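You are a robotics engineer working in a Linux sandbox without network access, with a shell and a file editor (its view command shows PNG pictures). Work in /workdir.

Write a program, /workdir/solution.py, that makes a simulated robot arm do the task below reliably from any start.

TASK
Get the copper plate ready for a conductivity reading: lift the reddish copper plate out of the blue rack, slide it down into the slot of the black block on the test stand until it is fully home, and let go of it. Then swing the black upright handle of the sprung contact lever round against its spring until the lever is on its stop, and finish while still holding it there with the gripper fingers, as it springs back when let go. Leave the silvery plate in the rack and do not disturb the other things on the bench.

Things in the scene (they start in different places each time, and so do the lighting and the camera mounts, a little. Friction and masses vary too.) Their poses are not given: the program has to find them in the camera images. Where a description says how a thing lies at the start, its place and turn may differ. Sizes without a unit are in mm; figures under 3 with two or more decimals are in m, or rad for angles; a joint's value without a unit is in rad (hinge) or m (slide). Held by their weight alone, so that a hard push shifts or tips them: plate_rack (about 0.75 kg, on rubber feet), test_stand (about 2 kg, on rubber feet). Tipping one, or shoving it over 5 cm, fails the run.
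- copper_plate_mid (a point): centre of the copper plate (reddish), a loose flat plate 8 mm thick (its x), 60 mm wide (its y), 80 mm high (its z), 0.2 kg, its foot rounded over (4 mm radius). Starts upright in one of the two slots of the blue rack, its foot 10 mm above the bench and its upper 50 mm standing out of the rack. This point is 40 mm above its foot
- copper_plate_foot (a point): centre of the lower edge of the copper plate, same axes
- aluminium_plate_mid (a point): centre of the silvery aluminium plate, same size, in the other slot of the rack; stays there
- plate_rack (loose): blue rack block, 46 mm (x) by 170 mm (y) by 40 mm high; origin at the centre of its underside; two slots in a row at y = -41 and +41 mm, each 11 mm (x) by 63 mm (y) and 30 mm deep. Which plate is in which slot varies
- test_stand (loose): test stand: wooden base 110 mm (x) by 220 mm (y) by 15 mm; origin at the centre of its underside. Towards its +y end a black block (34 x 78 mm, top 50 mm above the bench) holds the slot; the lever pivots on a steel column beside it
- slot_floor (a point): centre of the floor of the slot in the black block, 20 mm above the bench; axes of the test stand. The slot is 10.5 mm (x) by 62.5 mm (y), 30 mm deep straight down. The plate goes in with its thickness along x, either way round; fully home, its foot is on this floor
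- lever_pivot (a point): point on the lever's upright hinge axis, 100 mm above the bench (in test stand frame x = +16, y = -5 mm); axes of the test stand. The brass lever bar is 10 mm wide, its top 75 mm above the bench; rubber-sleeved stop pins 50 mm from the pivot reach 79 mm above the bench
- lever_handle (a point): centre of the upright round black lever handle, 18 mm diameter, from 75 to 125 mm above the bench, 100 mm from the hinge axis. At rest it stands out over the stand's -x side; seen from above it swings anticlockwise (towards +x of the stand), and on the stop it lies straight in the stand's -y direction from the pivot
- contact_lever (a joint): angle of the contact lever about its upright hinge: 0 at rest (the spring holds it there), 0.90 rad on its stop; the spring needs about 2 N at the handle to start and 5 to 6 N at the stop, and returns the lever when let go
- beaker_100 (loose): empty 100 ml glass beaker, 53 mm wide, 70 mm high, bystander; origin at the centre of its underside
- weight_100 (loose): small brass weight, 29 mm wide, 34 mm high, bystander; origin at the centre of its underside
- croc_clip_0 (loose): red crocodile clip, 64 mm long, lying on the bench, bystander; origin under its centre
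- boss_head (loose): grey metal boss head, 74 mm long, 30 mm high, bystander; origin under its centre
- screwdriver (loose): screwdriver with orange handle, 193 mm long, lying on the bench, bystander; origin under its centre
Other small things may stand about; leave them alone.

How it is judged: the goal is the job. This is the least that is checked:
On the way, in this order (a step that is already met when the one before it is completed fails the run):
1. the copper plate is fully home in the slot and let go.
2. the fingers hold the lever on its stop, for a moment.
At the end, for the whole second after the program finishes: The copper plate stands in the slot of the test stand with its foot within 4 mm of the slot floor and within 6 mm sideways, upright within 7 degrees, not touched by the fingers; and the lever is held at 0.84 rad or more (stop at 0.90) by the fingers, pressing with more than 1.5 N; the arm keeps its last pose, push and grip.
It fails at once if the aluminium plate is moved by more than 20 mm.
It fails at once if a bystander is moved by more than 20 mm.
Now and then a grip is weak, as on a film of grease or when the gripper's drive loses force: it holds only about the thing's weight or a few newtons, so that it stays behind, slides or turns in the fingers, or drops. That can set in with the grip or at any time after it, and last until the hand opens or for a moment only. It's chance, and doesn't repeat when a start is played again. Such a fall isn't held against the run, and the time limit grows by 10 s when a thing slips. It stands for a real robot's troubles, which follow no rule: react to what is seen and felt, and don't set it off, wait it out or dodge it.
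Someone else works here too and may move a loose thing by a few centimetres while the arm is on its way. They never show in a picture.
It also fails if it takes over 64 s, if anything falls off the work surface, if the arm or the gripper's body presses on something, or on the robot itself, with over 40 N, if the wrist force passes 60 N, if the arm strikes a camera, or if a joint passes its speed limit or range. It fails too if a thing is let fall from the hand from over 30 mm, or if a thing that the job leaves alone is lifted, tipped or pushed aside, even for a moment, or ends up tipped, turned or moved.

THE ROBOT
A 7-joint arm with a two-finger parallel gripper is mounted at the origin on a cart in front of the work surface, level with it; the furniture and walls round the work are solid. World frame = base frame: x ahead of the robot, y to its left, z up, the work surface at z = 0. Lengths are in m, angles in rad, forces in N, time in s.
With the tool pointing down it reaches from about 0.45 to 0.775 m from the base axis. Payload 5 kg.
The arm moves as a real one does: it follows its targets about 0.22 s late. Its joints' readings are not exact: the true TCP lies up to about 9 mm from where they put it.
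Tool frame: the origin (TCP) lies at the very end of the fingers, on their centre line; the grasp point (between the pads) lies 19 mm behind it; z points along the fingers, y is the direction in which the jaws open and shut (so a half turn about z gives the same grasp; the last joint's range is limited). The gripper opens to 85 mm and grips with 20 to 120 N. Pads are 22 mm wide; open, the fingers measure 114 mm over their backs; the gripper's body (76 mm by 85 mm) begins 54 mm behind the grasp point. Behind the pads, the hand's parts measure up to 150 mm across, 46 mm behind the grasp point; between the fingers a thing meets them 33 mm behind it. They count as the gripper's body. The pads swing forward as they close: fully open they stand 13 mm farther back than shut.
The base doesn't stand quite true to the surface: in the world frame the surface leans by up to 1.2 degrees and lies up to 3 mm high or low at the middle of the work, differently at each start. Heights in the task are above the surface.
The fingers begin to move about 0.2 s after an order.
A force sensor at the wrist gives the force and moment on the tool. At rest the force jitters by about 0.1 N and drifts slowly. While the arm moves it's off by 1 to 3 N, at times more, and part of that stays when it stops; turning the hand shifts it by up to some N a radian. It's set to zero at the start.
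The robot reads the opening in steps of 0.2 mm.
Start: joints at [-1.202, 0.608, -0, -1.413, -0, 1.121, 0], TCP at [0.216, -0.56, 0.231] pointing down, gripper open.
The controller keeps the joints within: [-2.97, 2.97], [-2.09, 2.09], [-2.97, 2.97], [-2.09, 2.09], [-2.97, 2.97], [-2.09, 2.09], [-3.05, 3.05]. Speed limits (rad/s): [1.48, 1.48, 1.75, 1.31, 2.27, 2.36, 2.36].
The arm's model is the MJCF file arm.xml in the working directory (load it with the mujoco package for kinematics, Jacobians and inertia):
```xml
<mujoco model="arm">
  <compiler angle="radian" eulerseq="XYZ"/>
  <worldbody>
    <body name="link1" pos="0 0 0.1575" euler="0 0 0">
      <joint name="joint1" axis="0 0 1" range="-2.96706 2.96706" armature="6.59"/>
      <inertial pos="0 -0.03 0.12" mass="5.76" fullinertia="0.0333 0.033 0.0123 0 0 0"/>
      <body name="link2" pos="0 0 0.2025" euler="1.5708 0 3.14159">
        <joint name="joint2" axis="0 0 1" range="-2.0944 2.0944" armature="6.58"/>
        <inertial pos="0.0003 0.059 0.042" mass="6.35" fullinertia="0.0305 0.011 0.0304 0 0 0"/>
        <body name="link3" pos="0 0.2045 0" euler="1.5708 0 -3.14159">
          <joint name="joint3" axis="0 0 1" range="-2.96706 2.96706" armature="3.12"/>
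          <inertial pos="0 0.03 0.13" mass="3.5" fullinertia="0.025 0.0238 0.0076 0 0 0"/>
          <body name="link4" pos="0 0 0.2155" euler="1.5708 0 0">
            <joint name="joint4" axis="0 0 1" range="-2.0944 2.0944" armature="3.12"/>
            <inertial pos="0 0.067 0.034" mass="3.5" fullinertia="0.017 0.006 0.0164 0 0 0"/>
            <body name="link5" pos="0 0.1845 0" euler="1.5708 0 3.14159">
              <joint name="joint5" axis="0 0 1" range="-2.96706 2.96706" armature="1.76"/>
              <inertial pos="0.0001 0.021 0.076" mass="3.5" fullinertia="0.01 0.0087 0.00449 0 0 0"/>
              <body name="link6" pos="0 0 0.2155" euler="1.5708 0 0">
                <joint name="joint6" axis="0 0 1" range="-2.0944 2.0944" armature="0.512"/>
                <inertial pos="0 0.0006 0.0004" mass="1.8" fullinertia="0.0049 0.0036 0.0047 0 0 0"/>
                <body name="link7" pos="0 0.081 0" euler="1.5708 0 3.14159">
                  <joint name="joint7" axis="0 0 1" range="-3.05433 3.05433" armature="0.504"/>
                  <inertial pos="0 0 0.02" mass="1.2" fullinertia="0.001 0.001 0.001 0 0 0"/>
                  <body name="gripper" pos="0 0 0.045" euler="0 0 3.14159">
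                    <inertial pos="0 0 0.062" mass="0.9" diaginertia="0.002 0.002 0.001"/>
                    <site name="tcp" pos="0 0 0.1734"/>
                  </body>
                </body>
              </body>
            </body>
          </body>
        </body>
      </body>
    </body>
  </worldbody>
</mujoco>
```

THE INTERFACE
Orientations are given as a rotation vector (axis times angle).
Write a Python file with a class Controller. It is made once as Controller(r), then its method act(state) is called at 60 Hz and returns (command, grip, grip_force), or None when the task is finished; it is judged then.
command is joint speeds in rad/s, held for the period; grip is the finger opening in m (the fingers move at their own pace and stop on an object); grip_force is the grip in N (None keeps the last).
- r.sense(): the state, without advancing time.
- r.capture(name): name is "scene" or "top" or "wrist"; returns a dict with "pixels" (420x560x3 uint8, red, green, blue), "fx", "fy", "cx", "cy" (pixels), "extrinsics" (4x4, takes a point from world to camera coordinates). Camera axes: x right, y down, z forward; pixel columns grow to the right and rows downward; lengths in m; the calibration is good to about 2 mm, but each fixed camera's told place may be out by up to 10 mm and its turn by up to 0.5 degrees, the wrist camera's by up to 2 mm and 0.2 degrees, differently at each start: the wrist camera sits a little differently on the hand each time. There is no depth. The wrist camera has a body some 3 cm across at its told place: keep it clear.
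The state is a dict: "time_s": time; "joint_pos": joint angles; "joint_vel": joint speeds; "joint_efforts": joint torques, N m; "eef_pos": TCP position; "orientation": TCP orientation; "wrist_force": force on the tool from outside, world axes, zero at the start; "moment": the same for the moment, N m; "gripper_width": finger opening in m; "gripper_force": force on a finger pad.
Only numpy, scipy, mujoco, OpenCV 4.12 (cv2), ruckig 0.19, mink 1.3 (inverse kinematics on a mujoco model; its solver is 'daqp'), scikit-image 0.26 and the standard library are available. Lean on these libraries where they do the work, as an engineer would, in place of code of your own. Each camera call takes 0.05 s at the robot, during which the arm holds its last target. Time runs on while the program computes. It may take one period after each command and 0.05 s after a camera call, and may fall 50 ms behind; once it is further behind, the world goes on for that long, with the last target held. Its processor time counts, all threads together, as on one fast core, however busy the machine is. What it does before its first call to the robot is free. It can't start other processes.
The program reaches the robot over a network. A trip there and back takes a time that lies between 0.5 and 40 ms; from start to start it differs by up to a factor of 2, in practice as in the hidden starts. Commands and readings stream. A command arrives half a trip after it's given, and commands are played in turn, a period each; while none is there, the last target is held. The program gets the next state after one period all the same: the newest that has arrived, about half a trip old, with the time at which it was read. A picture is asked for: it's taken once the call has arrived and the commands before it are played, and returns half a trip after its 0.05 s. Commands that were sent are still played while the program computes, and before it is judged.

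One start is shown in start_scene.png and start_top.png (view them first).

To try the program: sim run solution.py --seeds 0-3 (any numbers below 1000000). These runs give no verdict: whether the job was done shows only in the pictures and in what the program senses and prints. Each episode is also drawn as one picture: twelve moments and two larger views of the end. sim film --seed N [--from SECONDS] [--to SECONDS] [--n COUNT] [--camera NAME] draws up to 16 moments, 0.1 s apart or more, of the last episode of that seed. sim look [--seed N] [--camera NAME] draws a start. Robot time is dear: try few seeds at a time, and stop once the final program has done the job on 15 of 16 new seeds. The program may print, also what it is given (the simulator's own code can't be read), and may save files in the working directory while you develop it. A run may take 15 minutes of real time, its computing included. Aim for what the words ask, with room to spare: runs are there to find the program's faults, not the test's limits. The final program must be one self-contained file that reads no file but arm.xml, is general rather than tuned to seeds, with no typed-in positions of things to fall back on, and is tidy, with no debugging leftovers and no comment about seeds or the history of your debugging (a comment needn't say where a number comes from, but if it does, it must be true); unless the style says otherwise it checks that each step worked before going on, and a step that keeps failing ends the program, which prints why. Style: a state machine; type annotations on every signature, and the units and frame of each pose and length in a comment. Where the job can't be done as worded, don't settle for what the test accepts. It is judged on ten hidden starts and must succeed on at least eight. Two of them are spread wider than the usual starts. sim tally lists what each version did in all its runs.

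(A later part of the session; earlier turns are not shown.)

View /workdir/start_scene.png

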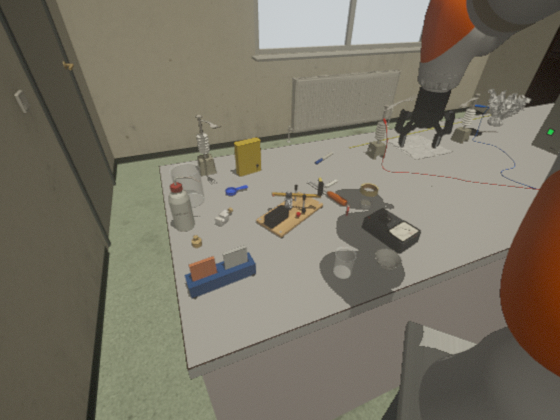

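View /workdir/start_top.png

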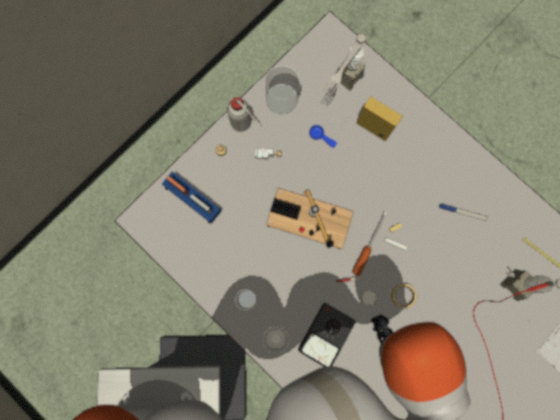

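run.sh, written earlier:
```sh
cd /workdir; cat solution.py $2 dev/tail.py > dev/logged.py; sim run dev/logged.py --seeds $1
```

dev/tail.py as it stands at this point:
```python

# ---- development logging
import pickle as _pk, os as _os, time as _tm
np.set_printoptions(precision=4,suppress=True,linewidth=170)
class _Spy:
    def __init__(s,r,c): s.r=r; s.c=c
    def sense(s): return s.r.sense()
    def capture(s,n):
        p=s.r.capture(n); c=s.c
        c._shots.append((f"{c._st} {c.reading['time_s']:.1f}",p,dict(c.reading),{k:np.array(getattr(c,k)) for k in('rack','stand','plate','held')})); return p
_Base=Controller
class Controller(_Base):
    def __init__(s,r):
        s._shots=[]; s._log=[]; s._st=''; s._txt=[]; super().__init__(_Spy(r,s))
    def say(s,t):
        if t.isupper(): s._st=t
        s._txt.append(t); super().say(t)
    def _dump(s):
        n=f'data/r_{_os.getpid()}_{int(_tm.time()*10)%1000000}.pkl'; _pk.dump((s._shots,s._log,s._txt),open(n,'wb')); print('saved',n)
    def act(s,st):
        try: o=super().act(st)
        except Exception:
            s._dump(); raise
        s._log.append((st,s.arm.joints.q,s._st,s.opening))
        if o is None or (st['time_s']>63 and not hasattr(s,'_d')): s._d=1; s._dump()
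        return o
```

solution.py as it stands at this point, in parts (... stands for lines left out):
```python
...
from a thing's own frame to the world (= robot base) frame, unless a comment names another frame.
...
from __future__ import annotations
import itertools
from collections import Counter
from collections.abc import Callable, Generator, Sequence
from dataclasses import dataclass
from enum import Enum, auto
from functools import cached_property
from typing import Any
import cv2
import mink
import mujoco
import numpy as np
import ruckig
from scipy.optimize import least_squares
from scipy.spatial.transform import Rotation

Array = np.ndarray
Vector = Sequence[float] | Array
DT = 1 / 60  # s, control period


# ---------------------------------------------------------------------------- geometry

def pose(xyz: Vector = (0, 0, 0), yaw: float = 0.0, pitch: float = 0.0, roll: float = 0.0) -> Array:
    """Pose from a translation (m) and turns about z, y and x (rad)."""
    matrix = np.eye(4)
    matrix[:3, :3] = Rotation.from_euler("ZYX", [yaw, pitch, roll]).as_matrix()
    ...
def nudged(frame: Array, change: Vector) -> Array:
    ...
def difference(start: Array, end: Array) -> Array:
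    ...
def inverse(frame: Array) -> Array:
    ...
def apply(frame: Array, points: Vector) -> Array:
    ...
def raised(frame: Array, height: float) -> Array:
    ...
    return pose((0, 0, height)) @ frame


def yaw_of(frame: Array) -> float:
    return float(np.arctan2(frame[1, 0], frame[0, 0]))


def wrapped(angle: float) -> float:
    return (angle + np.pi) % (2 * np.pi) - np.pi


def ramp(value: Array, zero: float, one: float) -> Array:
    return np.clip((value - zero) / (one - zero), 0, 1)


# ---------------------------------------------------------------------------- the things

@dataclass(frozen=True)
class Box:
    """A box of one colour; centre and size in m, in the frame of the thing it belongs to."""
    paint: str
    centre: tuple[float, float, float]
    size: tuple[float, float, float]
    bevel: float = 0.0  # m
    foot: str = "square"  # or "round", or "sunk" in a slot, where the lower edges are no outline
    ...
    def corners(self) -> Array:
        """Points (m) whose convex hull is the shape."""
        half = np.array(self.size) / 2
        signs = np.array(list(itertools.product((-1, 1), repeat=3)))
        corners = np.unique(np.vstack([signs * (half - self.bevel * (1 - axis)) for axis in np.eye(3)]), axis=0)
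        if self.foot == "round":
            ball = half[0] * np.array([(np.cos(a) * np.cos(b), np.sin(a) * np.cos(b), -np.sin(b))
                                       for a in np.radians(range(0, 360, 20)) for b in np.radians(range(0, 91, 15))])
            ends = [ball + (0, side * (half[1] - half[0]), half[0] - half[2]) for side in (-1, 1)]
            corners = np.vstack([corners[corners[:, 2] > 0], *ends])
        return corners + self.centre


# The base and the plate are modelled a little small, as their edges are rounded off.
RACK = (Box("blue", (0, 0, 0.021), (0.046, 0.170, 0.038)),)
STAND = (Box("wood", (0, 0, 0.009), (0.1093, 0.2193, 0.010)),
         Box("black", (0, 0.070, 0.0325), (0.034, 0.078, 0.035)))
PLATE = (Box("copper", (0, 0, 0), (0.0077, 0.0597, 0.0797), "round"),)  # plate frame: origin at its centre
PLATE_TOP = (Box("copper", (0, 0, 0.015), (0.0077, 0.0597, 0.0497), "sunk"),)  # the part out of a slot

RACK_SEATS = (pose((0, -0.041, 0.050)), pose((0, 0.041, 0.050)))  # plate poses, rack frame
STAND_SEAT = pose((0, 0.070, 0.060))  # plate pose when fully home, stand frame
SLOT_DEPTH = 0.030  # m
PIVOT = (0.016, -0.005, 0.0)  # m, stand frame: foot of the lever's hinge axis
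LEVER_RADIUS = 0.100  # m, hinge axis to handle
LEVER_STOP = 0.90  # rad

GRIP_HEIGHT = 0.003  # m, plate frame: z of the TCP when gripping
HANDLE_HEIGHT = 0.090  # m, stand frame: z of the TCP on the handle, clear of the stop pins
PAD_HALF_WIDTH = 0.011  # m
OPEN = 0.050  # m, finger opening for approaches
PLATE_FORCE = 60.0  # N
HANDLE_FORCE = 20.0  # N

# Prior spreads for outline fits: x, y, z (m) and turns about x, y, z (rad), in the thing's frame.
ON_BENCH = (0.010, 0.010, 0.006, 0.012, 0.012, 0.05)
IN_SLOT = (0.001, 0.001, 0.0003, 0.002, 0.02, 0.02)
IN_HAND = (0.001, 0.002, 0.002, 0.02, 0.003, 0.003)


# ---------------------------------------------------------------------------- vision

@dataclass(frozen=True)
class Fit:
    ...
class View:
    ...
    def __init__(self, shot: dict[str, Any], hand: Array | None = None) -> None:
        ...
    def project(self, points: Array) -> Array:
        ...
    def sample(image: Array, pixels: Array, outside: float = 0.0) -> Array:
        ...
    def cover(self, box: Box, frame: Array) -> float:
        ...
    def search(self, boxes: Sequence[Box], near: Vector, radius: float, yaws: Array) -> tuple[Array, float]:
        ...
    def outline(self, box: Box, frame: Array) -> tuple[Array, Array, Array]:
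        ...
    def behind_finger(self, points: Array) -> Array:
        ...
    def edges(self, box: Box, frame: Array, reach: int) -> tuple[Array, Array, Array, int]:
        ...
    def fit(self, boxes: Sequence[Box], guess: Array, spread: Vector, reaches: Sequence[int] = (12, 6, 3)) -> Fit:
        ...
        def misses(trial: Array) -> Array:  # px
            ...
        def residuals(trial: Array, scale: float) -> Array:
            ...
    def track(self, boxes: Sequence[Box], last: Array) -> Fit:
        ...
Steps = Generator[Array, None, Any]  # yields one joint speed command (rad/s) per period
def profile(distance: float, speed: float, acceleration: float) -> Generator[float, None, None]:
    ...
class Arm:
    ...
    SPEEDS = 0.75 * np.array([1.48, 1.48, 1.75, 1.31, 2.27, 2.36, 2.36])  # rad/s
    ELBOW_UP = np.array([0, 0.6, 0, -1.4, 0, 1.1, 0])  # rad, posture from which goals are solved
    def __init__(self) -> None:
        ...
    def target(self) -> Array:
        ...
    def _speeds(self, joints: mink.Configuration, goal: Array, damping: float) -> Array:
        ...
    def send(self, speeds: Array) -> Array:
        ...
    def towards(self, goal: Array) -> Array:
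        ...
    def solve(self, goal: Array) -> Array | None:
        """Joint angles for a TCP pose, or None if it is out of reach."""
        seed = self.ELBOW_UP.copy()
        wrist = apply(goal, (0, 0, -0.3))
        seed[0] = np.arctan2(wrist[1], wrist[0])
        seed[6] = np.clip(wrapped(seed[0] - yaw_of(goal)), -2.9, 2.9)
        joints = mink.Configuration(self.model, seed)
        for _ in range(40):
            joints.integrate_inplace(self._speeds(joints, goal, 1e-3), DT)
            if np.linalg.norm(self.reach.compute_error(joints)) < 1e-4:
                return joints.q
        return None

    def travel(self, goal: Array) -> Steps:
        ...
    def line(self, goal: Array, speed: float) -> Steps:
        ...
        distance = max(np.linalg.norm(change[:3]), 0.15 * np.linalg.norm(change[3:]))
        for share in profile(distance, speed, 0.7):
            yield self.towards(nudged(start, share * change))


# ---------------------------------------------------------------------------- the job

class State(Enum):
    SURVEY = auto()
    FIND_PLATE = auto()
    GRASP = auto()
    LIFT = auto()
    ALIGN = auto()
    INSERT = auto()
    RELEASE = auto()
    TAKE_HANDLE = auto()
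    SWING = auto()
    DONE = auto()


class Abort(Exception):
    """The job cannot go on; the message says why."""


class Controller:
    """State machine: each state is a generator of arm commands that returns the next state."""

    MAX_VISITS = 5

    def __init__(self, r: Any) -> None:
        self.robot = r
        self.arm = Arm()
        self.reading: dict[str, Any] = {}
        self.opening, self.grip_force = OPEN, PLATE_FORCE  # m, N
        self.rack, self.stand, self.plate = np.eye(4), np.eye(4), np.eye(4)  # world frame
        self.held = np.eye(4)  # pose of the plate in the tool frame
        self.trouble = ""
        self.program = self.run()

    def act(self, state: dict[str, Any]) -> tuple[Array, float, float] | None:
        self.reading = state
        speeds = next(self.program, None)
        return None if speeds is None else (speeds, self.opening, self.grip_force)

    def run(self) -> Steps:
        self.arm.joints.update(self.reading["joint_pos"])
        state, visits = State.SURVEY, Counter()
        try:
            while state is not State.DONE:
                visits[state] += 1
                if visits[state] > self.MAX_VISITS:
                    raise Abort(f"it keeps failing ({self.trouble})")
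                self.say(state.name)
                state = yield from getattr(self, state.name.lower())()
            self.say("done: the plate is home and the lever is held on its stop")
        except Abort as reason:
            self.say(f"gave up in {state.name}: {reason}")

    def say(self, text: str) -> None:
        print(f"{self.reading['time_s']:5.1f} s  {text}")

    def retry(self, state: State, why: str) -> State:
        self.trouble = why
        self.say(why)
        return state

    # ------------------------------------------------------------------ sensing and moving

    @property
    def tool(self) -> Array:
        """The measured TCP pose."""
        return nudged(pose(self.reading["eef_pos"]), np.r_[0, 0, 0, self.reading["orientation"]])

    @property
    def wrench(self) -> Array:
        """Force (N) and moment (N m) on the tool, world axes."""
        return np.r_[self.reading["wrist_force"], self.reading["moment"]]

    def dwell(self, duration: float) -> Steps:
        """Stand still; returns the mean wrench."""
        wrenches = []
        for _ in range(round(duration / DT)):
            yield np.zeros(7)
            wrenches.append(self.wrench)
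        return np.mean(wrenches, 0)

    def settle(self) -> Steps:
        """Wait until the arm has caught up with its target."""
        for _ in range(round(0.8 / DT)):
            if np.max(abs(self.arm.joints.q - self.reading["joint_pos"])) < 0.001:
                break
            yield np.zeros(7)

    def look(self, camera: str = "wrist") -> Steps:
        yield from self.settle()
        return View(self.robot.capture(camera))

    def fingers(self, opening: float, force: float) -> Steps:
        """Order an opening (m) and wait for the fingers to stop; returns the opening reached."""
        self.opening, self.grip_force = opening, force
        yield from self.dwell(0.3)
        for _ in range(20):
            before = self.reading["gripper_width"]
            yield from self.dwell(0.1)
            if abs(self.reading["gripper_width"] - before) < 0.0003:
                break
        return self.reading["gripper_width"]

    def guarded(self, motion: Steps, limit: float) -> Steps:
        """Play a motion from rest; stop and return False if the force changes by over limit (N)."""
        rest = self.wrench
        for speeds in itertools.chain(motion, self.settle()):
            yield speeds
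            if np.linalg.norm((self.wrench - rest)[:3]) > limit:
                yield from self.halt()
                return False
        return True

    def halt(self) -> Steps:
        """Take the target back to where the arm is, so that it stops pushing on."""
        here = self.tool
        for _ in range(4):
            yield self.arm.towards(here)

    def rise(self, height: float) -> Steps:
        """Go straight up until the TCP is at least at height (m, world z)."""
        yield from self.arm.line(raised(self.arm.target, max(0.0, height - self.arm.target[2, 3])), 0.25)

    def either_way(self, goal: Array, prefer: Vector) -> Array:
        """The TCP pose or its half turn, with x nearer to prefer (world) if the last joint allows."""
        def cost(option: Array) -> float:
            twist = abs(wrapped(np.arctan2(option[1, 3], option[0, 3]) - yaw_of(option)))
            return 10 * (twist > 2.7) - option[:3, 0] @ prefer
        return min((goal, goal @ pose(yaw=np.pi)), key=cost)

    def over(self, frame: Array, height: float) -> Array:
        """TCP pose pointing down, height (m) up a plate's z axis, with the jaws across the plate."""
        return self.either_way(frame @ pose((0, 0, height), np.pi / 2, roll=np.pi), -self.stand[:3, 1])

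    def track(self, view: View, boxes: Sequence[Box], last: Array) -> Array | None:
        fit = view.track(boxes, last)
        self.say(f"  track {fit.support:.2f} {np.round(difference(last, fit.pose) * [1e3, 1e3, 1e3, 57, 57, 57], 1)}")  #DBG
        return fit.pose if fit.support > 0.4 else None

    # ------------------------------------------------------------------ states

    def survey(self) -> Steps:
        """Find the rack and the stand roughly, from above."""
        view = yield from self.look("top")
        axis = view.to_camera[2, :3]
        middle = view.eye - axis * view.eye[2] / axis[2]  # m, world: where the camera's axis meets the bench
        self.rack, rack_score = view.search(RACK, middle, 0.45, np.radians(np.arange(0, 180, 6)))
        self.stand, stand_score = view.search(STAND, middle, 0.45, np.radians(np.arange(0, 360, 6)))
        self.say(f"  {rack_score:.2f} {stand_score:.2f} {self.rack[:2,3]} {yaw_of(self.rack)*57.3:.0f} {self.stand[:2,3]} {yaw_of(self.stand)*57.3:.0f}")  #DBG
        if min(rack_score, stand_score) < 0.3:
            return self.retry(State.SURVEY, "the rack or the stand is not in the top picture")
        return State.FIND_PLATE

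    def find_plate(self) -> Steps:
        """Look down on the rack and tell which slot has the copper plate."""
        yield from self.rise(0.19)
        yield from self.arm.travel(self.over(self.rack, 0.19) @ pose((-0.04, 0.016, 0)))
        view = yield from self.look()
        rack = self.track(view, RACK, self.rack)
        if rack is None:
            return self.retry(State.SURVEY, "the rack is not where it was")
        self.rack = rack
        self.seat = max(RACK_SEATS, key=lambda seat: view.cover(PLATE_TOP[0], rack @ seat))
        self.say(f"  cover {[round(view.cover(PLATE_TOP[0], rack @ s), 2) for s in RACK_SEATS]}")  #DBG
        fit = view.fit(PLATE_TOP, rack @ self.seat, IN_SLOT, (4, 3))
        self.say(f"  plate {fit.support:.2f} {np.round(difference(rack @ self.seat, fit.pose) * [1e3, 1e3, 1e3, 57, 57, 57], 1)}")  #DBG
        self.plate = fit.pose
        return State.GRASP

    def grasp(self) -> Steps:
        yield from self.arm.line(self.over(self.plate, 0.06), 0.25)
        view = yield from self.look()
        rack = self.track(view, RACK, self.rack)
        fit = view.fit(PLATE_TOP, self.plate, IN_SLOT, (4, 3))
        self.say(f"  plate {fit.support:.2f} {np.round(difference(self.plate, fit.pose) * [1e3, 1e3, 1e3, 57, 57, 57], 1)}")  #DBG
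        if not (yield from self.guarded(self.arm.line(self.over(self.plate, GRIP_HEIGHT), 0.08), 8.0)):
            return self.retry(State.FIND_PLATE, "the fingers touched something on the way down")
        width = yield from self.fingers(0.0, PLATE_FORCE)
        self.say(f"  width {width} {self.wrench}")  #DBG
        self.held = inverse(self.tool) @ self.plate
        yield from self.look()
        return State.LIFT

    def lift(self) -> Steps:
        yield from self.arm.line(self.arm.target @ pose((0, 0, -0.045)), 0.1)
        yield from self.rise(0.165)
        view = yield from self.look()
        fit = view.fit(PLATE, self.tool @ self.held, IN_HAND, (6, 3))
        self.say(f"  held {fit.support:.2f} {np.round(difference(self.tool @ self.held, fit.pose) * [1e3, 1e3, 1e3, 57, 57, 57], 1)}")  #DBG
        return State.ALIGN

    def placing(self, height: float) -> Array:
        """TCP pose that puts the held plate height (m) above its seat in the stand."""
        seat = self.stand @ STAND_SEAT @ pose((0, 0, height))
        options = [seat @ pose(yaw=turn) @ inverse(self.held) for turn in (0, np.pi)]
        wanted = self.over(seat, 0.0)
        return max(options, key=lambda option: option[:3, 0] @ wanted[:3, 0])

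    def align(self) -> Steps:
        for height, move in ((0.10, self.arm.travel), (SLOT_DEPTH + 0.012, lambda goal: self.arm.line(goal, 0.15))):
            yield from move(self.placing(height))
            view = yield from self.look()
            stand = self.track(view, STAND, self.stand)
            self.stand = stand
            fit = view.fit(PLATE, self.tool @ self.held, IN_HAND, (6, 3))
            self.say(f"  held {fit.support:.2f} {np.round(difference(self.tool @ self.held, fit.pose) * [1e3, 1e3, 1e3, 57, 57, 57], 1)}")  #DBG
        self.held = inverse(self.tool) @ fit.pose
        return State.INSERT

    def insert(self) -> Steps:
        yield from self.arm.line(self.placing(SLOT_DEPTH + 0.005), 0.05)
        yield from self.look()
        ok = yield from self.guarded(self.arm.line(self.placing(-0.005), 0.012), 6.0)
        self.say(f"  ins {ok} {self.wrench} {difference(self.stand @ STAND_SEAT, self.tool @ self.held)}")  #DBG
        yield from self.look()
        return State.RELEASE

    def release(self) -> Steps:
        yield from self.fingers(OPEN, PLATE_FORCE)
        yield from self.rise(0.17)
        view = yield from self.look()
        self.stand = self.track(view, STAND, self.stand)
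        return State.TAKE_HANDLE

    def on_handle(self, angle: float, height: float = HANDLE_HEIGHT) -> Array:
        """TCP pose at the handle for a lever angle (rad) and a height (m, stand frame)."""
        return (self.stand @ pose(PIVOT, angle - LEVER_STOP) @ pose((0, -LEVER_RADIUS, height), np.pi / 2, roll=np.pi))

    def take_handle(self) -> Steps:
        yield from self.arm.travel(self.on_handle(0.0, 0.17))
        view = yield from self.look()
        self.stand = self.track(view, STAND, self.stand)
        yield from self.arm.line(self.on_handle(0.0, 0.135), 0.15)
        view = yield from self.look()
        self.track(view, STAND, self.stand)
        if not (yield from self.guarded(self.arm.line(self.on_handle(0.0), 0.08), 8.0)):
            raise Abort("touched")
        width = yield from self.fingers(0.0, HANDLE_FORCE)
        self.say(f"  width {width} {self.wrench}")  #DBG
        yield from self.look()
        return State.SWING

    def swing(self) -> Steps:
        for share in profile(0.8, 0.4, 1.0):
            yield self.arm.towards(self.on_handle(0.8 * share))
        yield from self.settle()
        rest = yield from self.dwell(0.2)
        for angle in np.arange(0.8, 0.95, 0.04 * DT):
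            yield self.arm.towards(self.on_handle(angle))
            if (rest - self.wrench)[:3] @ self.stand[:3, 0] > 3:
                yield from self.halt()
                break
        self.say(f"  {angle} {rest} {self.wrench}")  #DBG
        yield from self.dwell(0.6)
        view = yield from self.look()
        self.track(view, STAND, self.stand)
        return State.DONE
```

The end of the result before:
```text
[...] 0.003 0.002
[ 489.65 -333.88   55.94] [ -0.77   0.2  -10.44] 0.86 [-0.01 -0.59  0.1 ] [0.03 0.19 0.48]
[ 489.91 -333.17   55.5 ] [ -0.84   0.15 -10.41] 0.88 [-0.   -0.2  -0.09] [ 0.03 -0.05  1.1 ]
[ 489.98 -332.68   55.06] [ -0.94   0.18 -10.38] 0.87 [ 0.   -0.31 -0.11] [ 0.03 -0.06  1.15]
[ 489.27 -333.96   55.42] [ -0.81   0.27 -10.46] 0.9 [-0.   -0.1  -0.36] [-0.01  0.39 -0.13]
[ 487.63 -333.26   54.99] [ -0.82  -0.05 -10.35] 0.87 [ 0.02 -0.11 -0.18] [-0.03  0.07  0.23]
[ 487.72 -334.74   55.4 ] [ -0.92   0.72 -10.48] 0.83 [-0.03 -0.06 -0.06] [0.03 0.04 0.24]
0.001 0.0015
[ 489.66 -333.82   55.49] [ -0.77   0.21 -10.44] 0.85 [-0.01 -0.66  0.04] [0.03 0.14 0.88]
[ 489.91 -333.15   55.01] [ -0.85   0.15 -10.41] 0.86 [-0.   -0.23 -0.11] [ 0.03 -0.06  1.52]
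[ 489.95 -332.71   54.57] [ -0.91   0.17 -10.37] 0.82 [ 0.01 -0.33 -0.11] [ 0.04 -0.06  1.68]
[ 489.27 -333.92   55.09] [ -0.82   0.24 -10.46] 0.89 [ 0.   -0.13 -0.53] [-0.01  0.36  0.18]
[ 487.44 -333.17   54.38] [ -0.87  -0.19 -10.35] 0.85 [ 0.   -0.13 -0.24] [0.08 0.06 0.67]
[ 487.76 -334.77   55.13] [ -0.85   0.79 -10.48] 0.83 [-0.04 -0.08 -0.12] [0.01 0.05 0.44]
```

```bash
cd /workdir; python - <<'E'
s=open('solution.py').read()
def between(a,b,new):
    global s
    i=s.index(a); j=s.index(b,i) if b else len(s); s=s[:i]+new+s[j:]
s=s.replace('''    bevel: float = 0.0  # m
''','')
s=s.replace('''        signs = np.array(list(itertools.product((-1, 1), repeat=3)))
        corners = np.unique(np.vstack([signs * (half - self.bevel * (1 - axis)) for axis in np.eye(3)]), axis=0)
''','''        corners = np.array(list(itertools.product((-1, 1), repeat=3))) * half
''')
s=s.replace("(0.0077, 0.0597, 0.0797)","(0.0074, 0.0594, 0.0794)").replace("(0.0077, 0.0597, 0.0497)","(0.0074, 0.0594, 0.0494)")
between('IN_SLOT =','\n\n# ------','''IN_SLOT = (0.001, 0.001, 0.0003, 0.002, 0.02, 0.005)
SEATING = (0.001, 0.0005, 0.005, 0.01, 0.03, 0.01)  # in a slot, at any depth
CENTRING = (0.001, 1e-5, 1e-5, 1e-4, 0.005, 0.005)  # what shutting the jaws does to the plate
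SLIPPING = (5e-5, 0.005, 0.010, 0.1, 5e-4, 5e-4)  # what the plate can do between the pads
''')
between('class State(Enum)',None,'''class State(Enum):
    SURVEY = auto()
    FIND_PLATE = auto()
    GRASP = auto()
    LIFT = auto()
    ALIGN = auto()
    INSERT = auto()
    RELEASE = auto()
    CHECK_SEAT = auto()
    TAKE_HANDLE = auto()
    SWING = auto()
    HOLD = auto()
    RECOVER = auto()
    DONE = auto()


class Abort(Exception):
    """The job cannot go on; the message says why."""


@dataclass
class Fixture:
    """The rack or the stand: what it looks like, and where it was last seen."""
    boxes: Sequence[Box]
    pose: Array  # world frame
    seat: Array  # pose of the copper plate when it stands in this fixture, fixture frame

    @property
    def plate(self) -> Array:
        """Pose of the seated plate."""
        return self.pose @ self.seat

    def follow(self, view: View) -> float | None:
        """Update the pose; returns how far the seat has shifted (m), or None if it isn't seen."""
        fit = view.track(self.boxes, self.pose)
        print(f"         track {fit.support:.2f} {np.round(difference(self.pose, fit.pose) * U, 1)}")  #DBG
        if fit.support < 0.4:
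            return None
        before, self.pose = self.plate, fit.pose
        return float(np.linalg.norm(difference(before, self.plate)[:3]))


U = np.array([1e3] * 3 + [57.3] * 3)  #DBG
class Controller:
    """State machine: each state is a generator of arm commands that returns the next state."""

    MAX_VISITS = 6

    def __init__(self, r: Any) -> None:
        self.robot = r
        self.arm = Arm()
        self.reading: dict[str, Any] = {}
        self.opening, self.grip_force = OPEN, PLATE_FORCE  # m, N
        self.rack = Fixture(RACK, np.eye(4), RACK_SEATS[0])
        self.stand = Fixture(STAND, np.eye(4), STAND_SEAT)
        self.holder = self.rack  # the fixture the plate is taken from
        self.held = np.eye(4)  # pose of the plate in the tool frame
        self.handle_turn = 0.0  # rad, 0 or pi: which way round the hand takes the lever's handle
        self.angle = 0.0  # rad, commanded lever angle
        self.give = np.zeros(3)  # m, tool frame: how far the hand has yielded to contact forces
        self.rest = np.zeros(6)  # the wrench reading without contact
        self.trouble = ""
        self.program = self.run()

    def act(self, state: dict[str, Any]) -> tuple[Array, float, float] | None:
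        self.reading = state
        speeds = next(self.program, None)
        return None if speeds is None else (speeds, self.opening, self.grip_force)

    def run(self) -> Steps:
        self.arm.joints.update(self.reading["joint_pos"])
        state, visits = State.SURVEY, Counter()
        try:
            while state is not State.DONE:
                visits[state] += 1
                if visits[state] > self.MAX_VISITS:
                    raise Abort(f"it keeps failing ({self.trouble})")
                self.say(state.name)
                state = yield from getattr(self, state.name.lower())()
            self.say("done: the plate is home and the lever is held on its stop")
        except Abort as reason:
            self.say(f"gave up in {state.name}: {reason}")

    def say(self, text: str) -> None:
        print(f"{self.reading['time_s']:5.1f} s  {text}")

    def retry(self, state: State, why: str) -> State:
        self.trouble = why
        self.say(why)
        return state

    # ------------------------------------------------------------------ sensing

    @property
    def tool(self) -> Array:
        """The measured TCP pose."""
        return nudged(pose(self.reading["eef_pos"]), np.r_[0, 0, 0, self.reading["orientation"]])

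    @property
    def wrench(self) -> Array:
        """Force (N) and moment (N m) on the tool, world axes."""
        return np.r_[self.reading["wrist_force"], self.reading["moment"]]

    @property
    def width(self) -> float:
        """The finger opening (m)."""
        return self.reading["gripper_width"]

    def look(self, camera: str = "wrist", holding: bool = False) -> Steps:
        """Come to rest and return a View."""
        yield from self.settle()
        return View(self.robot.capture(camera), self.tool if holding else None)

    def slipped(self, view: View) -> float | None:
        """Update the plate's pose in the hand; returns how far its foot has moved (m), or None if it is gone."""
        if self.width < 0.004:
            return None
        expected = view.hand @ self.held
        fit = view.fit(PLATE, expected, SLIPPING, (8, 4, 3))
        if fit.support < 0.65:
            guesses = [expected @ pose((0, 0, -drop), roll=turn) for drop in (0, 0.018) for turn in (-0.3, 0, 0.3)]
            fit = max([fit] + [view.fit(PLATE, guess, SLIPPING, (20, 10, 5, 3)) for guess in guesses],
                      key=lambda candidate: candidate.support)
        self.say(f"  held {fit.support:.2f} {np.round(difference(expected, fit.pose) * U, 1)} w {self.width*1e3:.1f} f {self.reading['gripper_force']:.0f}")  #DBG
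        if fit.support < 0.35:
            return None
        moved = float(np.linalg.norm(apply(fit.pose, FOOT) - apply(expected, FOOT)))
        if moved > 0.0012:  # anything less is the fit's own scatter
            self.held = inverse(view.hand) @ fit.pose
        return moved

    # ------------------------------------------------------------------ moving

    def dwell(self, duration: float) -> Steps:
        """Stand still for a duration (s); returns the mean wrench."""
        wrenches = []
        for _ in range(round(duration / DT)):
            yield np.zeros(7)
            wrenches.append(self.wrench)
        return np.mean(wrenches, 0)

    def settle(self) -> Steps:
        """Wait until the arm has caught up with its target."""
        for _ in range(round(0.8 / DT)):
            if np.max(abs(self.arm.joints.q - self.reading["joint_pos"])) < 0.0015:
                break
            yield np.zeros(7)

    def fingers(self, opening: float, force: float) -> Steps:
        """Order an opening (m) and a grip (N), and wait for the fingers to stop."""
        self.opening, self.grip_force = opening, force
        yield from self.dwell(0.3)
        for _ in range(20):
            before = self.width
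            yield from self.dwell(0.1)
            if abs(self.width - before) < 0.0003:
                break

    def guarded(self, motion: Steps, limit: float = 8.0) -> Steps:
        """Play a motion; stop and return False if the force changes by more than limit (N)."""
        rest = self.wrench
        for speeds in itertools.chain(motion, self.settle()):
            yield speeds
            if np.linalg.norm((self.wrench - rest)[:3]) > limit:
                yield from self.halt()
                return False
        return True

    def halt(self) -> Steps:
        """Take the target back to where the arm is, so that it stops pushing on."""
        here = self.tool
        for _ in range(4):
            yield self.arm.towards(here)

    def rise(self, height: float) -> Steps:
        """Go straight up until the TCP is at least at height (m, world z)."""
        yield from self.arm.line(raised(self.arm.target, max(0.0, height - self.arm.target[2, 3])), 0.25)

    def comply(self, goal: Array, axes: Vector) -> Array:
        """One step towards a TCP pose, yielding to contact forces along the chosen tool axes."""
        force = (self.wrench - self.rest)[:3] @ goal[:3, :3]
        self.give += (force - np.clip(force, -0.7, 0.7)) * axes * ADMITTANCE * DT
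        self.give = np.clip(self.give, -0.006, 0.006)
        return self.arm.towards(goal @ pose(self.give))

    # ------------------------------------------------------------------ TCP poses, world frame

    def over(self, frame: Array, height: float) -> Array:
        """Pointing down, height (m) up a frame's z axis, with the jaws along its x axis.

        Of the two ways round, it takes the one that would put the camera over the stand's
        middle, unless the last joint can't turn that far.
        """
        goal = frame @ pose((0, 0, height), np.pi / 2, roll=np.pi)
        return min((goal, goal @ pose(yaw=np.pi)),
                   key=lambda option: 10 * (abs(twist(option)) > 2.85) + option[:3, 0] @ self.stand.pose[:3, 1])

    def placing(self, seat: Array, height: float) -> Array:
        """Puts the held plate height (m) above a seat."""
        options = [seat @ pose((0, 0, height), turn) @ inverse(self.held) for turn in (0, np.pi)]
        return max(options, key=lambda option: option[:3, 0] @ self.over(seat, 0.0)[:3, 0])

    def on_handle(self, angle: float, height: float = HANDLE_HEIGHT) -> Array:
        """Over the handle at a lever angle (rad) and a height (m, stand frame), jaws along its path."""
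        return (self.stand.pose @ pose(PIVOT, angle - LEVER_STOP)
                @ pose((0, -LEVER_RADIUS, height), np.pi / 2 + self.handle_turn, roll=np.pi))

    # ------------------------------------------------------------------ states: the plate

    def survey(self) -> Steps:
        """Find the rack and the stand roughly, from above."""
        view = yield from self.look("top")
        axis = view.to_camera[2, :3]
        middle = view.eye - axis * view.eye[2] / axis[2]  # m, world: where the camera's axis meets the bench
        for fixture in (self.rack, self.stand):
            fixture.pose, score = view.search(fixture.boxes, middle, 0.45, np.radians(np.arange(0, 360, 6)))
            self.say(f"  {score:.2f} {fixture.pose[:2,3]} {yaw_of(fixture.pose)*57.3:.0f}")  #DBG
            if score < 0.3:
                return self.retry(State.SURVEY, "the rack or the stand is not in the top picture")
        return State.FIND_PLATE

    def find_plate(self) -> Steps:
        """Look down on the rack and tell which slot has the copper plate."""
        self.opening = OPEN
        yield from self.rise(LOOK_HEIGHT)
        yield from self.arm.travel(self.over(self.rack.pose, LOOK_HEIGHT) @ pose((-0.04, 0, 0)))
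        view = yield from self.look()
        if self.rack.follow(view) is None:
            return self.retry(State.FIND_PLATE, "the rack is not in the wrist picture")
        self.rack.seat = max(RACK_SEATS, key=lambda seat: view.cover(PLATE_TOP[0], self.rack.pose @ seat))
        if view.cover(PLATE_TOP[0], self.rack.plate) < 0.5:
            return self.retry(State.RECOVER, "the copper plate is not in the rack")
        self.holder = self.rack
        return State.GRASP

    def grasp(self) -> Steps:
        """Take a last look from just above the plate, then go down and grip it."""
        again = State.FIND_PLATE if self.holder is self.rack else State.CHECK_SEAT
        self.opening = OPEN
        yield from self.arm.line(self.over(self.holder.plate, 0.060), 0.25)
        view = yield from self.look()
        shift = self.holder.follow(view)
        if shift is None:
            return self.retry(again, "the plate's holder is not where it was")
        if shift > 0.005:
            return self.retry(State.GRASP, "the plate's holder has been moved")
        fit = view.fit(PLATE_TOP, self.holder.plate, IN_SLOT, (5, 3))
        self.say(f"  plate {fit.support:.2f} {np.round(difference(self.holder.plate, fit.pose) * U, 1)}")  #DBG
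        plate = self.holder.plate @ pose(difference(self.holder.plate, fit.pose)[:3])
        if not (yield from self.guarded(self.arm.line(self.over(plate, GRIP_HEIGHT), 0.07))):
            return self.retry(again, "the fingers touched something on the way down")
        yield from self.fingers(0.0, PLATE_FORCE)
        view = yield from self.look(holding=True)
        fit = view.fit(PLATE_TOP, plate, CENTRING, (10, 5, 3))
        self.say(f"  gripped {fit.support:.2f} {np.round(difference(plate, fit.pose) * U, 1)} w {self.width*1e3:.1f} f {self.reading['gripper_force']:.0f}")  #DBG
        if not 0.005 < self.width < 0.011 or fit.support < 0.4:
            yield from self.fingers(OPEN, PLATE_FORCE)
            return self.retry(again, "the plate is not between the fingers")
        self.held = inverse(view.hand) @ fit.pose
        return State.LIFT

    def lift(self) -> Steps:
        """Draw the plate half out, see that it comes along, then lift it clear."""
        start = self.arm.target
        yield from self.arm.line(start @ pose((0, 0, -SLOT_DEPTH / 2)), 0.08)
        moved = self.slipped((yield from self.look(holding=True)))
        if moved is None or moved > 0.003:
            yield from self.guarded(self.arm.line(start, 0.015), 4.0)
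            yield from self.fingers(OPEN, PLATE_FORCE)
            return self.retry(State.GRASP, "the plate did not come along")
        yield from self.arm.line(start @ pose((0, 0, -CARRY_HEIGHT - 0.010)), 0.25)
        return State.ALIGN

    def align(self) -> Steps:
        """Bring the plate over the slot, looking at the stand and the plate from high and from low."""
        if self.width < 0.004:
            return self.retry(State.RECOVER, "the plate has dropped")
        high = self.placing(self.stand.plate, CARRY_HEIGHT)
        yield from self.rise(high[2, 3] - 0.005)
        yield from self.arm.travel(high)
        for tolerance in (0.10, 0.004):  # m, how far the slot may turn out to be from where it was thought
            view = yield from self.look(holding=True)
            shift, moved = self.stand.follow(view), self.slipped(view)
            if moved is None:
                return self.retry(State.RECOVER, "the plate has dropped")
            if shift is None or shift > tolerance:
                return self.retry(State.ALIGN, "the stand is not where it was")
            if tolerance > 0.01:
                yield from self.arm.line(self.placing(self.stand.plate, CARRY_HEIGHT), 0.2)
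                if not (yield from self.guarded(self.arm.line(self.placing(self.stand.plate, SLOT_DEPTH + 0.010), 0.12))):
                    return self.retry(State.ALIGN, "the plate touched something on the way down")
        return State.INSERT

    def insert(self) -> Steps:
        """Slide the plate down, yielding sideways, until it is felt to stand on something."""
        seat, height = self.stand.plate, SLOT_DEPTH + 0.004  # m, above the seat
        yield from self.arm.line(self.placing(seat, height), 0.05)
        self.rest, self.give = (yield from self.dwell(0.15)), np.zeros(3)
        yield from self.settle()
        while height > -0.005 and (self.wrench - self.rest)[2] < 4.0 and self.width > 0.004:
            height -= DT * (0.008 if height > SLOT_DEPTH - 0.006 else 0.020 if height > 0.004 else 0.005)
            yield self.comply(self.placing(seat, height), (1, 1, 0))
        self.say(f"  ins h {height*1e3:.1f} {self.wrench - self.rest} give {self.give*1e3}")  #DBG
        yield from self.halt()
        if self.width < 0.004:
            return self.retry(State.RECOVER, "the plate has dropped")
        foot = apply(inverse(seat) @ self.tool @ self.held, FOOT) - FOOT  # m, seat frame
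        self.say(f"  foot {foot*1e3}")  #DBG
        if foot[2] > 0.006:
            self.slipped((yield from self.look(holding=True)))
            foot = apply(inverse(seat) @ self.tool @ self.held, FOOT) - FOOT
        if foot[2] > SLOT_DEPTH / 2:
            return self.retry(State.ALIGN, "the plate caught on the rim of the slot")
        return State.RELEASE

    def release(self) -> Steps:
        yield from self.fingers(OPEN, PLATE_FORCE)
        if self.width < OPEN - 0.005:
            return self.retry(State.RELEASE, "the fingers did not open")
        return State.CHECK_SEAT

    def check_seat(self) -> Steps:
        """See from above that the plate stands fully home."""
        yield from self.rise(0.13)
        yield from self.arm.line(self.over(self.stand.plate, 0.10), 0.25)
        view = yield from self.look()
        if self.stand.follow(view) is None:
            return self.retry(State.CHECK_SEAT, "the stand is not in the wrist picture")
        fit = view.fit(PLATE_TOP, self.stand.plate, SEATING, (8, 4, 3))
        self.say(f"  seated {fit.support:.2f} {np.round(difference(self.stand.plate, fit.pose) * U, 1)}")  #DBG
        if fit.support < 0.5:
            return self.retry(State.RECOVER, "the plate is not in the stand")
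        if difference(self.stand.plate, fit.pose)[2] > 0.004:
            self.holder = self.stand
            return self.retry(State.GRASP, "the plate is not fully home")
        return State.TAKE_HANDLE

    def recover(self) -> Steps:
        self.opening = 0.085
        yield from self.rise(0.22)
        yield from self.look()
        yield from self.look("scene")
        yield from self.arm.travel(self.over(pose((self.rack.plate[:3, 3] + self.stand.plate[:3, 3]) / 2), 0.18))
        yield from self.look()
        raise Abort("the plate is lost")

    # ------------------------------------------------------------------ states: the lever

    def take_handle(self) -> Steps:
        """Find the stand once more from above the handle, then go down and grip the handle."""
        self.opening = OPEN
        self.handle_turn = 0.0
        if max(abs(twist(self.on_handle(angle))) for angle in (0.0, LEVER_STOP / 2, LEVER_STOP)) > 2.7:
            self.handle_turn = np.pi
        yield from self.rise(0.15)
        yield from self.arm.travel(self.on_handle(0.0, 0.15))
        shift = self.stand.follow((yield from self.look()))
        if shift is None or shift > 0.008:
            return self.retry(State.TAKE_HANDLE, "the stand is not where it was")
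        # Aim a little ahead, so that the closing jaws turn the lever rather than shove the stand.
        self.angle = 0.02
        yield from self.arm.line(self.on_handle(self.angle, 0.135), 0.15)
        if not (yield from self.guarded(self.arm.line(self.on_handle(self.angle), 0.07))):
            return self.retry(State.TAKE_HANDLE, "the fingers touched something on the way down")
        self.rest, self.give = (yield from self.dwell(0.15)), np.zeros(3)
        yield from self.fingers(0.0, HANDLE_FORCE)
        if not self.has_handle():
            yield from self.fingers(OPEN, HANDLE_FORCE)
            return self.retry(State.TAKE_HANDLE, "the handle is not between the fingers")
        return State.SWING

    def has_handle(self) -> bool:
        return abs(self.width - HANDLE_WIDTH) < 0.004

    def lever_load(self) -> float:
        """What the hand feels of the lever's resistance, as a force (N) at the handle."""
        load = self.wrench - self.rest
        radius = self.tool[:3, 3] - apply(self.stand.pose, PIVOT)
        return float(-(np.cross(radius, load[:3]) + load[3:])[2] / LEVER_RADIUS)

    def lever_step(self) -> Array:
        """One step towards the commanded lever angle, yielding along the lever and along its hinge."""
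        return self.comply(self.on_handle(self.angle), (1, 0, 1))

    def turn_lever(self, angle: float) -> Steps:
        """Swing to a lever angle (rad); returns False if the lever is blocked or the handle is lost."""
        start = self.angle
        for share in profile(abs(angle - start), 0.4, 1.0):
            self.angle = start + share * (angle - start)
            yield self.lever_step()
            if angle > start and (self.lever_load() > 12.0 or not self.has_handle()):
                return False
        return True

    def feel_lever(self, duration: float) -> Steps:
        """Keep the lever angle for a duration (s); returns the mean load (N) of the second half."""
        loads = []
        for _ in range(round(duration / DT)):
            yield self.lever_step()
            loads.append(self.lever_load())
        return float(np.mean(loads[len(loads) // 2:]))

    def let_lever_back(self, why: str) -> Steps:
        yield from self.turn_lever(0.02)
        yield from self.settle()
        yield from self.fingers(OPEN, HANDLE_FORCE)
        return self.retry(State.TAKE_HANDLE, why)

    def swing(self) -> Steps:
        """Swing the lever nearly to its stop, then creep on until the stop is felt."""
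        if not (yield from self.turn_lever(LEVER_STOP - 0.06)):
            return (yield from self.let_lever_back("the lever was blocked or got out of the grip"))
        yield from self.feel_lever(0.4)
        self.spring = yield from self.feel_lever(0.3)
        load = self.spring
        while load < self.spring + 1.5:
            if self.angle > LEVER_STOP + 0.10 or not self.has_handle():
                return (yield from self.let_lever_back("the lever's stop was not felt"))
            self.angle += 0.04 * DT
            yield self.lever_step()
            load += 0.4 * (self.lever_load() - load)
        self.say(f"  stop at {self.angle:.3f} spring {self.spring:.2f} give {self.give*1e3}")  #DBG
        self.angle -= 0.04 * LAG
        return State.HOLD

    def hold(self) -> Steps:
        """Press the lever lightly on its stop, and see that it is there."""
        for _ in range(round(1.2 / DT)):
            self.angle += (self.spring + STOP_FORCE - self.lever_load()) * 0.003 * DT
            yield self.lever_step()
        load = yield from self.feel_lever(0.4)
        self.stand.follow((yield from self.look()))
        x, y, _ = apply(inverse(self.stand.pose), self.tool[:3, 3]) - PIVOT  # m, stand frame
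        seen = LEVER_STOP + np.arctan2(x, -y)
        self.say(f"lever at {seen:.2f} rad, held with {load:.1f} N")
        self.say(f"  {self.wrench - self.rest} w {self.width*1e3:.1f}")  #DBG
        if not self.has_handle() or load < self.spring + 0.4 or seen < LEVER_STOP - 0.04:
            return (yield from self.let_lever_back("the lever is not on its stop"))
        return State.DONE
''')
s=s.replace('''SLOT_DEPTH = 0.030  # m
''','''FOOT = (0.0, 0.0, -0.040)  # m, plate frame
SLOT_DEPTH = 0.030  # m
HANDLE_WIDTH = 0.018  # m
''')
s=s.replace('''HANDLE_FORCE = 20.0  # N
''','''HANDLE_FORCE = 20.0  # N
STOP_FORCE = 1.3  # N at the handle, over and above the spring's: too little to shift the stand
LOOK_HEIGHT = 0.19  # m, world z of the TCP for wide looks
CARRY_HEIGHT = 0.090  # m, of the carried plate above its seat: its foot clears the lever's column
ADMITTANCE = 0.00015  # m/s of yielding per N of contact force
''')
s=s.replace("DT = 1 / 60  # s, control period\n","DT = 1 / 60  # s, control period\nLAG = 0.22  # s, by which the arm follows its targets\n")
s=s.replace('''def wrapped(angle: float) -> float:
    return (angle + np.pi) % (2 * np.pi) - np.pi
''','''def twist(tool: Array) -> float:
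    """Roughly the last joint's angle (rad) for a TCP pose that points down."""
    return float(np.arctan2(tool[1, 3], tool[0, 3]) - yaw_of(tool) + np.pi) % (2 * np.pi) - np.pi
''')
s=s.replace("np.clip(wrapped(seed[0] - yaw_of(goal)), -2.9, 2.9)","np.clip(twist(goal), -2.9, 2.9)")
s=s.replace("        self.trouble = \"\"\n","        self.spring = 0.0  # N at the handle, the lever's spring just short of the stop\n        self.trouble = \"\"\n")
open('solution.py','w').write(s)
t=open('dev/tail.py').read()
t=t.replace("{k:np.array(getattr(c,k)) for k in('rack','stand','plate','held')}","dict(rack=c.rack.pose,stand=c.stand.pose,seat=c.rack.seat,held=c.held)")
open('dev/tail.py','w').write(t)
E
bash dev/run.sh 2-5
```

```text
seed 2: ran (29.15 s, 0.2 s of it while the program computed)
  peaks (forces smoothed over 0.04 s; joint_speed as a share of its limit): {'wrist_N': 8.23, 'joint_speed': 0.71}; upsets: ['test_stand was moved 19 mm at 8.3 s']
  printed:
      0.0 s  SURVEY
      0.0 s    0.65 [ 0.5881 -0.1091] 126
      0.0 s    0.78 [ 0.4651 -0.4331] -42
      0.0 s  FIND_PLATE
             track 0.94 [-1.4  2.4  7.6 -0.3  0.1 -1.4]
      2.6 s  GRASP
             track 0.81 [ 0.   0.1 -1.   0.2 -0.1  0.1]
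      3.9 s    plate 0.95 [ 0.1  0.5 -0.  -0.   0.3 -0. ]
      5.9 s    gripped 0.94 [ 1.  -0.   0.   0.   0.1  0. ] w 7.2 f 61
      5.9 s  LIFT
      6.6 s    held 0.87 [-0.   0.9  0.3  0.7  0.   0. ] w 7.2 f 60
      7.5 s  ALIGN
             track 0.77 [21.6 -1.1  3.1  0.1 -0.3  1.9]
      8.8 s    held 0.85 [-0.  -0.8  0.  -1.4 -0.  -0. ] w 7.2 f 60
             track 0.69 [ 0.1  0.6 -0.6 -0.  -0.2  0.1]
     10.3 s    held 0.82 [-0.   0.5 -0.  -0.4  0.  -0. ] w 7.2 f 60
     10.3 s  INSERT
     13.9 s    ins h 0.5 [-0.9983  0.0667  5.9194  0.1108  0.2111  0.0019] give [ 0.0002 -0.0002  0.    ]
     13.9 s    foot [ 0.0339 -0.0428  1.4414]
     13.9 s  RELEASE
     14.6 s  CHECK_SEAT
             track 0.76 [-0.  -0.5  0.5 -0.3  0.1 -0. ]
     16.2 s    seated 0.97 [-1.5 -0.1  0.7  0.  -2.5  0. ]
     16.2 s  TAKE_HANDLE
             track 0.88 [ 1.  -4.5 -1.1 -0.   0.2 -0. ]
     21.0 s  SWING
     26.2 s    stop at 0.917 spring 5.16 give [-0.0029  0.      0.3476]
     26.2 s  HOLD
             track 0.97 [ 1.5  0.9 -0.3  0.4  0.2 -0.1]
     27.8 s  lever at 0.89 rad, held with 6.5 N
     27.8 s    [-3.3502  3.8334 -0.1894  0.7405  0.542  -0.136 ] w 17.3
     27.8 s  done: the plate is home and the lever is held on its stop
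    saved data/r_1433_208888.pkl
seed 3: ran (29.16 s, 0.29 s of it while the program computed)
  peaks (forces smoothed over 0.04 s; joint_speed as a share of its limit): {'wrist_N': 9.01, 'joint_speed': 0.71}; upsets: ['test_stand was moved 25 mm at 1.0 s']
  printed:
      0.0 s  SURVEY
      0.0 s    0.66 [ 0.5834 -0.1139] 138
      0.0 s    0.59 [ 0.4904 -0.3569] -24
      0.0 s  FIND_PLATE
             track 0.90 [  0.5 -12.    5.4  -0.3   0.1   2.7]
      2.5 s  GRASP
             track 0.74 [ 0.5  0.2 -1.6  0.4 -0.1  0.1]
      3.8 s    plate 1.00 [ 0.3  0.7 -0.  -0.   1.7 -0.1]
      5.9 s    gripped 0.97 [ 0.9 -0.   0.   0.   0.2  0.1] w 7.2 f 61
      5.9 s  LIFT
      6.6 s    held 0.76 [-0.   0.7  0.2  0.4  0.   0. ] w 7.2 f 60
      7.5 s  ALIGN
             track 0.72 [-17.5  19.1   1.5   0.   -2.    1.1]
      8.8 s    held 0.66 [-0.   0.7  0.1  0.6  0.   0. ] w 7.2 f 60
             track 0.75 [-0.2  0.7 -0.3  0.1  0.1 -0.1]
     10.5 s    held 0.68 [-0.   0.5  0.2 -0.8  0.  -0. ] w 7.2 f 60
     10.5 s  INSERT
     14.1 s    ins h 0.0 [-0.7486  0.5716  4.2237  0.0467  0.0649 -0.0144] give [0.0005 0.0002 0.    ]
     14.1 s    foot [0.0347 0.0367 0.8831]
     14.1 s  RELEASE
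     14.8 s  CHECK_SEAT
             track 0.86 [ 0.1 -0.6  0.5 -0.3  0.2 -0. ]
     16.4 s    seated 1.00 [-1.7 -0.   0.8  0.  -3.6 -0. ]
     16.4 s  TAKE_HANDLE
             track 0.89 [ 0.2 -1.4 -1.6 -0.   0.7 -0. ]
     21.3 s  SWING
     26.2 s    stop at 0.906 spring 5.21 give [ 0.2459  0.     -0.2273]
     26.2 s  HOLD
             track 1.03 [ 0.3  0.8 -0.1  0.3  0.6 -0. ]
     27.8 s  lever at 0.88 rad, held with 6.6 N
     27.8 s    [-5.8723  3.4     0.2312  0.5266  0.9774  0.0013] w 17.3
     27.8 s  done: the plate is home and the lever is held on its stop
    saved data/r_1434_208889.pkl
seed 4: ran (28.96 s, 0.2 s of it while the program computed)
  peaks (forces smoothed over 0.04 s; joint_speed as a share of its limit): {'wrist_N': 8.19, 'joint_speed': 0.71}
  printed:
      0.0 s  SURVEY
      0.0 s    0.71 [ 0.5926 -0.1617] 120
      0.0 s    0.77 [ 0.5296 -0.4017] -42
      0.0 s  FIND_PLATE
             track 0.94 [-8.9 -9.3  5.5  0.2  0.   1.9]
      2.6 s  GRASP
             track 0.94 [ 0.7 -0.2  0.1  0.   0.1  0. ]
      3.8 s    plate 1.00 [ 0.1 -0.2  0.   0.   0.7 -0. ]
      5.8 s    gripped 0.94 [ 0.8 -0.   0.   0.   0.1  0.1] w 7.2 f 61
      5.8 s  LIFT
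      6.6 s    held 0.77 [-0.   0.3  0.3 -0.3  0.   0. ] w 7.2 f 60
      7.4 s  ALIGN
             track 0.76 [18.   5.1  7.7 -0.5 -0.4  1.8]
      8.8 s    held 0.77 [-0.   0.7 -0.   1.   0.   0. ] w 7.2 f 60
             track 0.74 [ 0.   0.3 -0.5 -0.1 -0.4  0. ]
     10.3 s    held 0.82 [-0.   0.1  0.1 -0.9  0.   0. ] w 7.2 f 60
     10.3 s  INSERT
     14.0 s    ins h -0.1 [-0.1071  0.882   5.0613  0.0522  0.0823  0.0081] give [-0.002  0.003  0.   ]
     14.1 s    foot [0.0721 0.0121 0.7756]
     14.1 s  RELEASE
     14.8 s  CHECK_SEAT
             track 0.85 [ 0.2 -0.4  0.6 -0.2  0.2 -0. ]
     16.4 s    seated 1.00 [-1.4  0.1  1.6 -0.  -3.4  0.2]
     16.4 s  TAKE_HANDLE
             track 0.92 [ 1.  -0.9 -1.4 -0.   0.6  0.1]
     21.2 s  SWING
     26.0 s    stop at 0.901 spring 5.33 give [ 0.6823  0.     -0.283 ]
     26.0 s  HOLD
             track 1.04 [-0.1  0.8 -0.3  0.  -0.2 -0.1]
     27.6 s  lever at 0.89 rad, held with 6.6 N
     27.6 s    [-3.947   4.6011  0.6192  0.6799  0.8006 -0.0793] w 17.3
     27.6 s  done: the plate is home and the lever is held on its stop
    saved data/r_1435_208913.pkl
seed 5: ran (6.46 s, 0.19 s of it while the program computed)
  peaks (forces smoothed over 0.04 s; joint_speed as a share of its limit): {'wrist_N': 2.26, 'joint_speed': 0.71}
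  printed:
      0.0 s  SURVEY
      0.0 s    0.72 [ 0.4441 -0.1325] 132
      0.0 s    0.75 [ 0.5611 -0.3065] -36
      0.0 s  FIND_PLATE
             track 0.95 [-3.9 -1.6  5.7 -0.3  0.1  1.6]
      2.5 s  the copper plate is not in the rack
      2.5 s  RECOVER
      5.1 s  gave up in RECOVER: the plate is lost
    saved data/r_1442_208593.pkl
seed 2 drawn, picture: /workdir/pics/film_7_2.png
seed 3 drawn, picture: /workdir/pics/film_7_3.png
seed 4 drawn, picture: /workdir/pics/film_7_4.png
seed 5 drawn, picture: /workdir/pics/film_7_5.png
4 run
```

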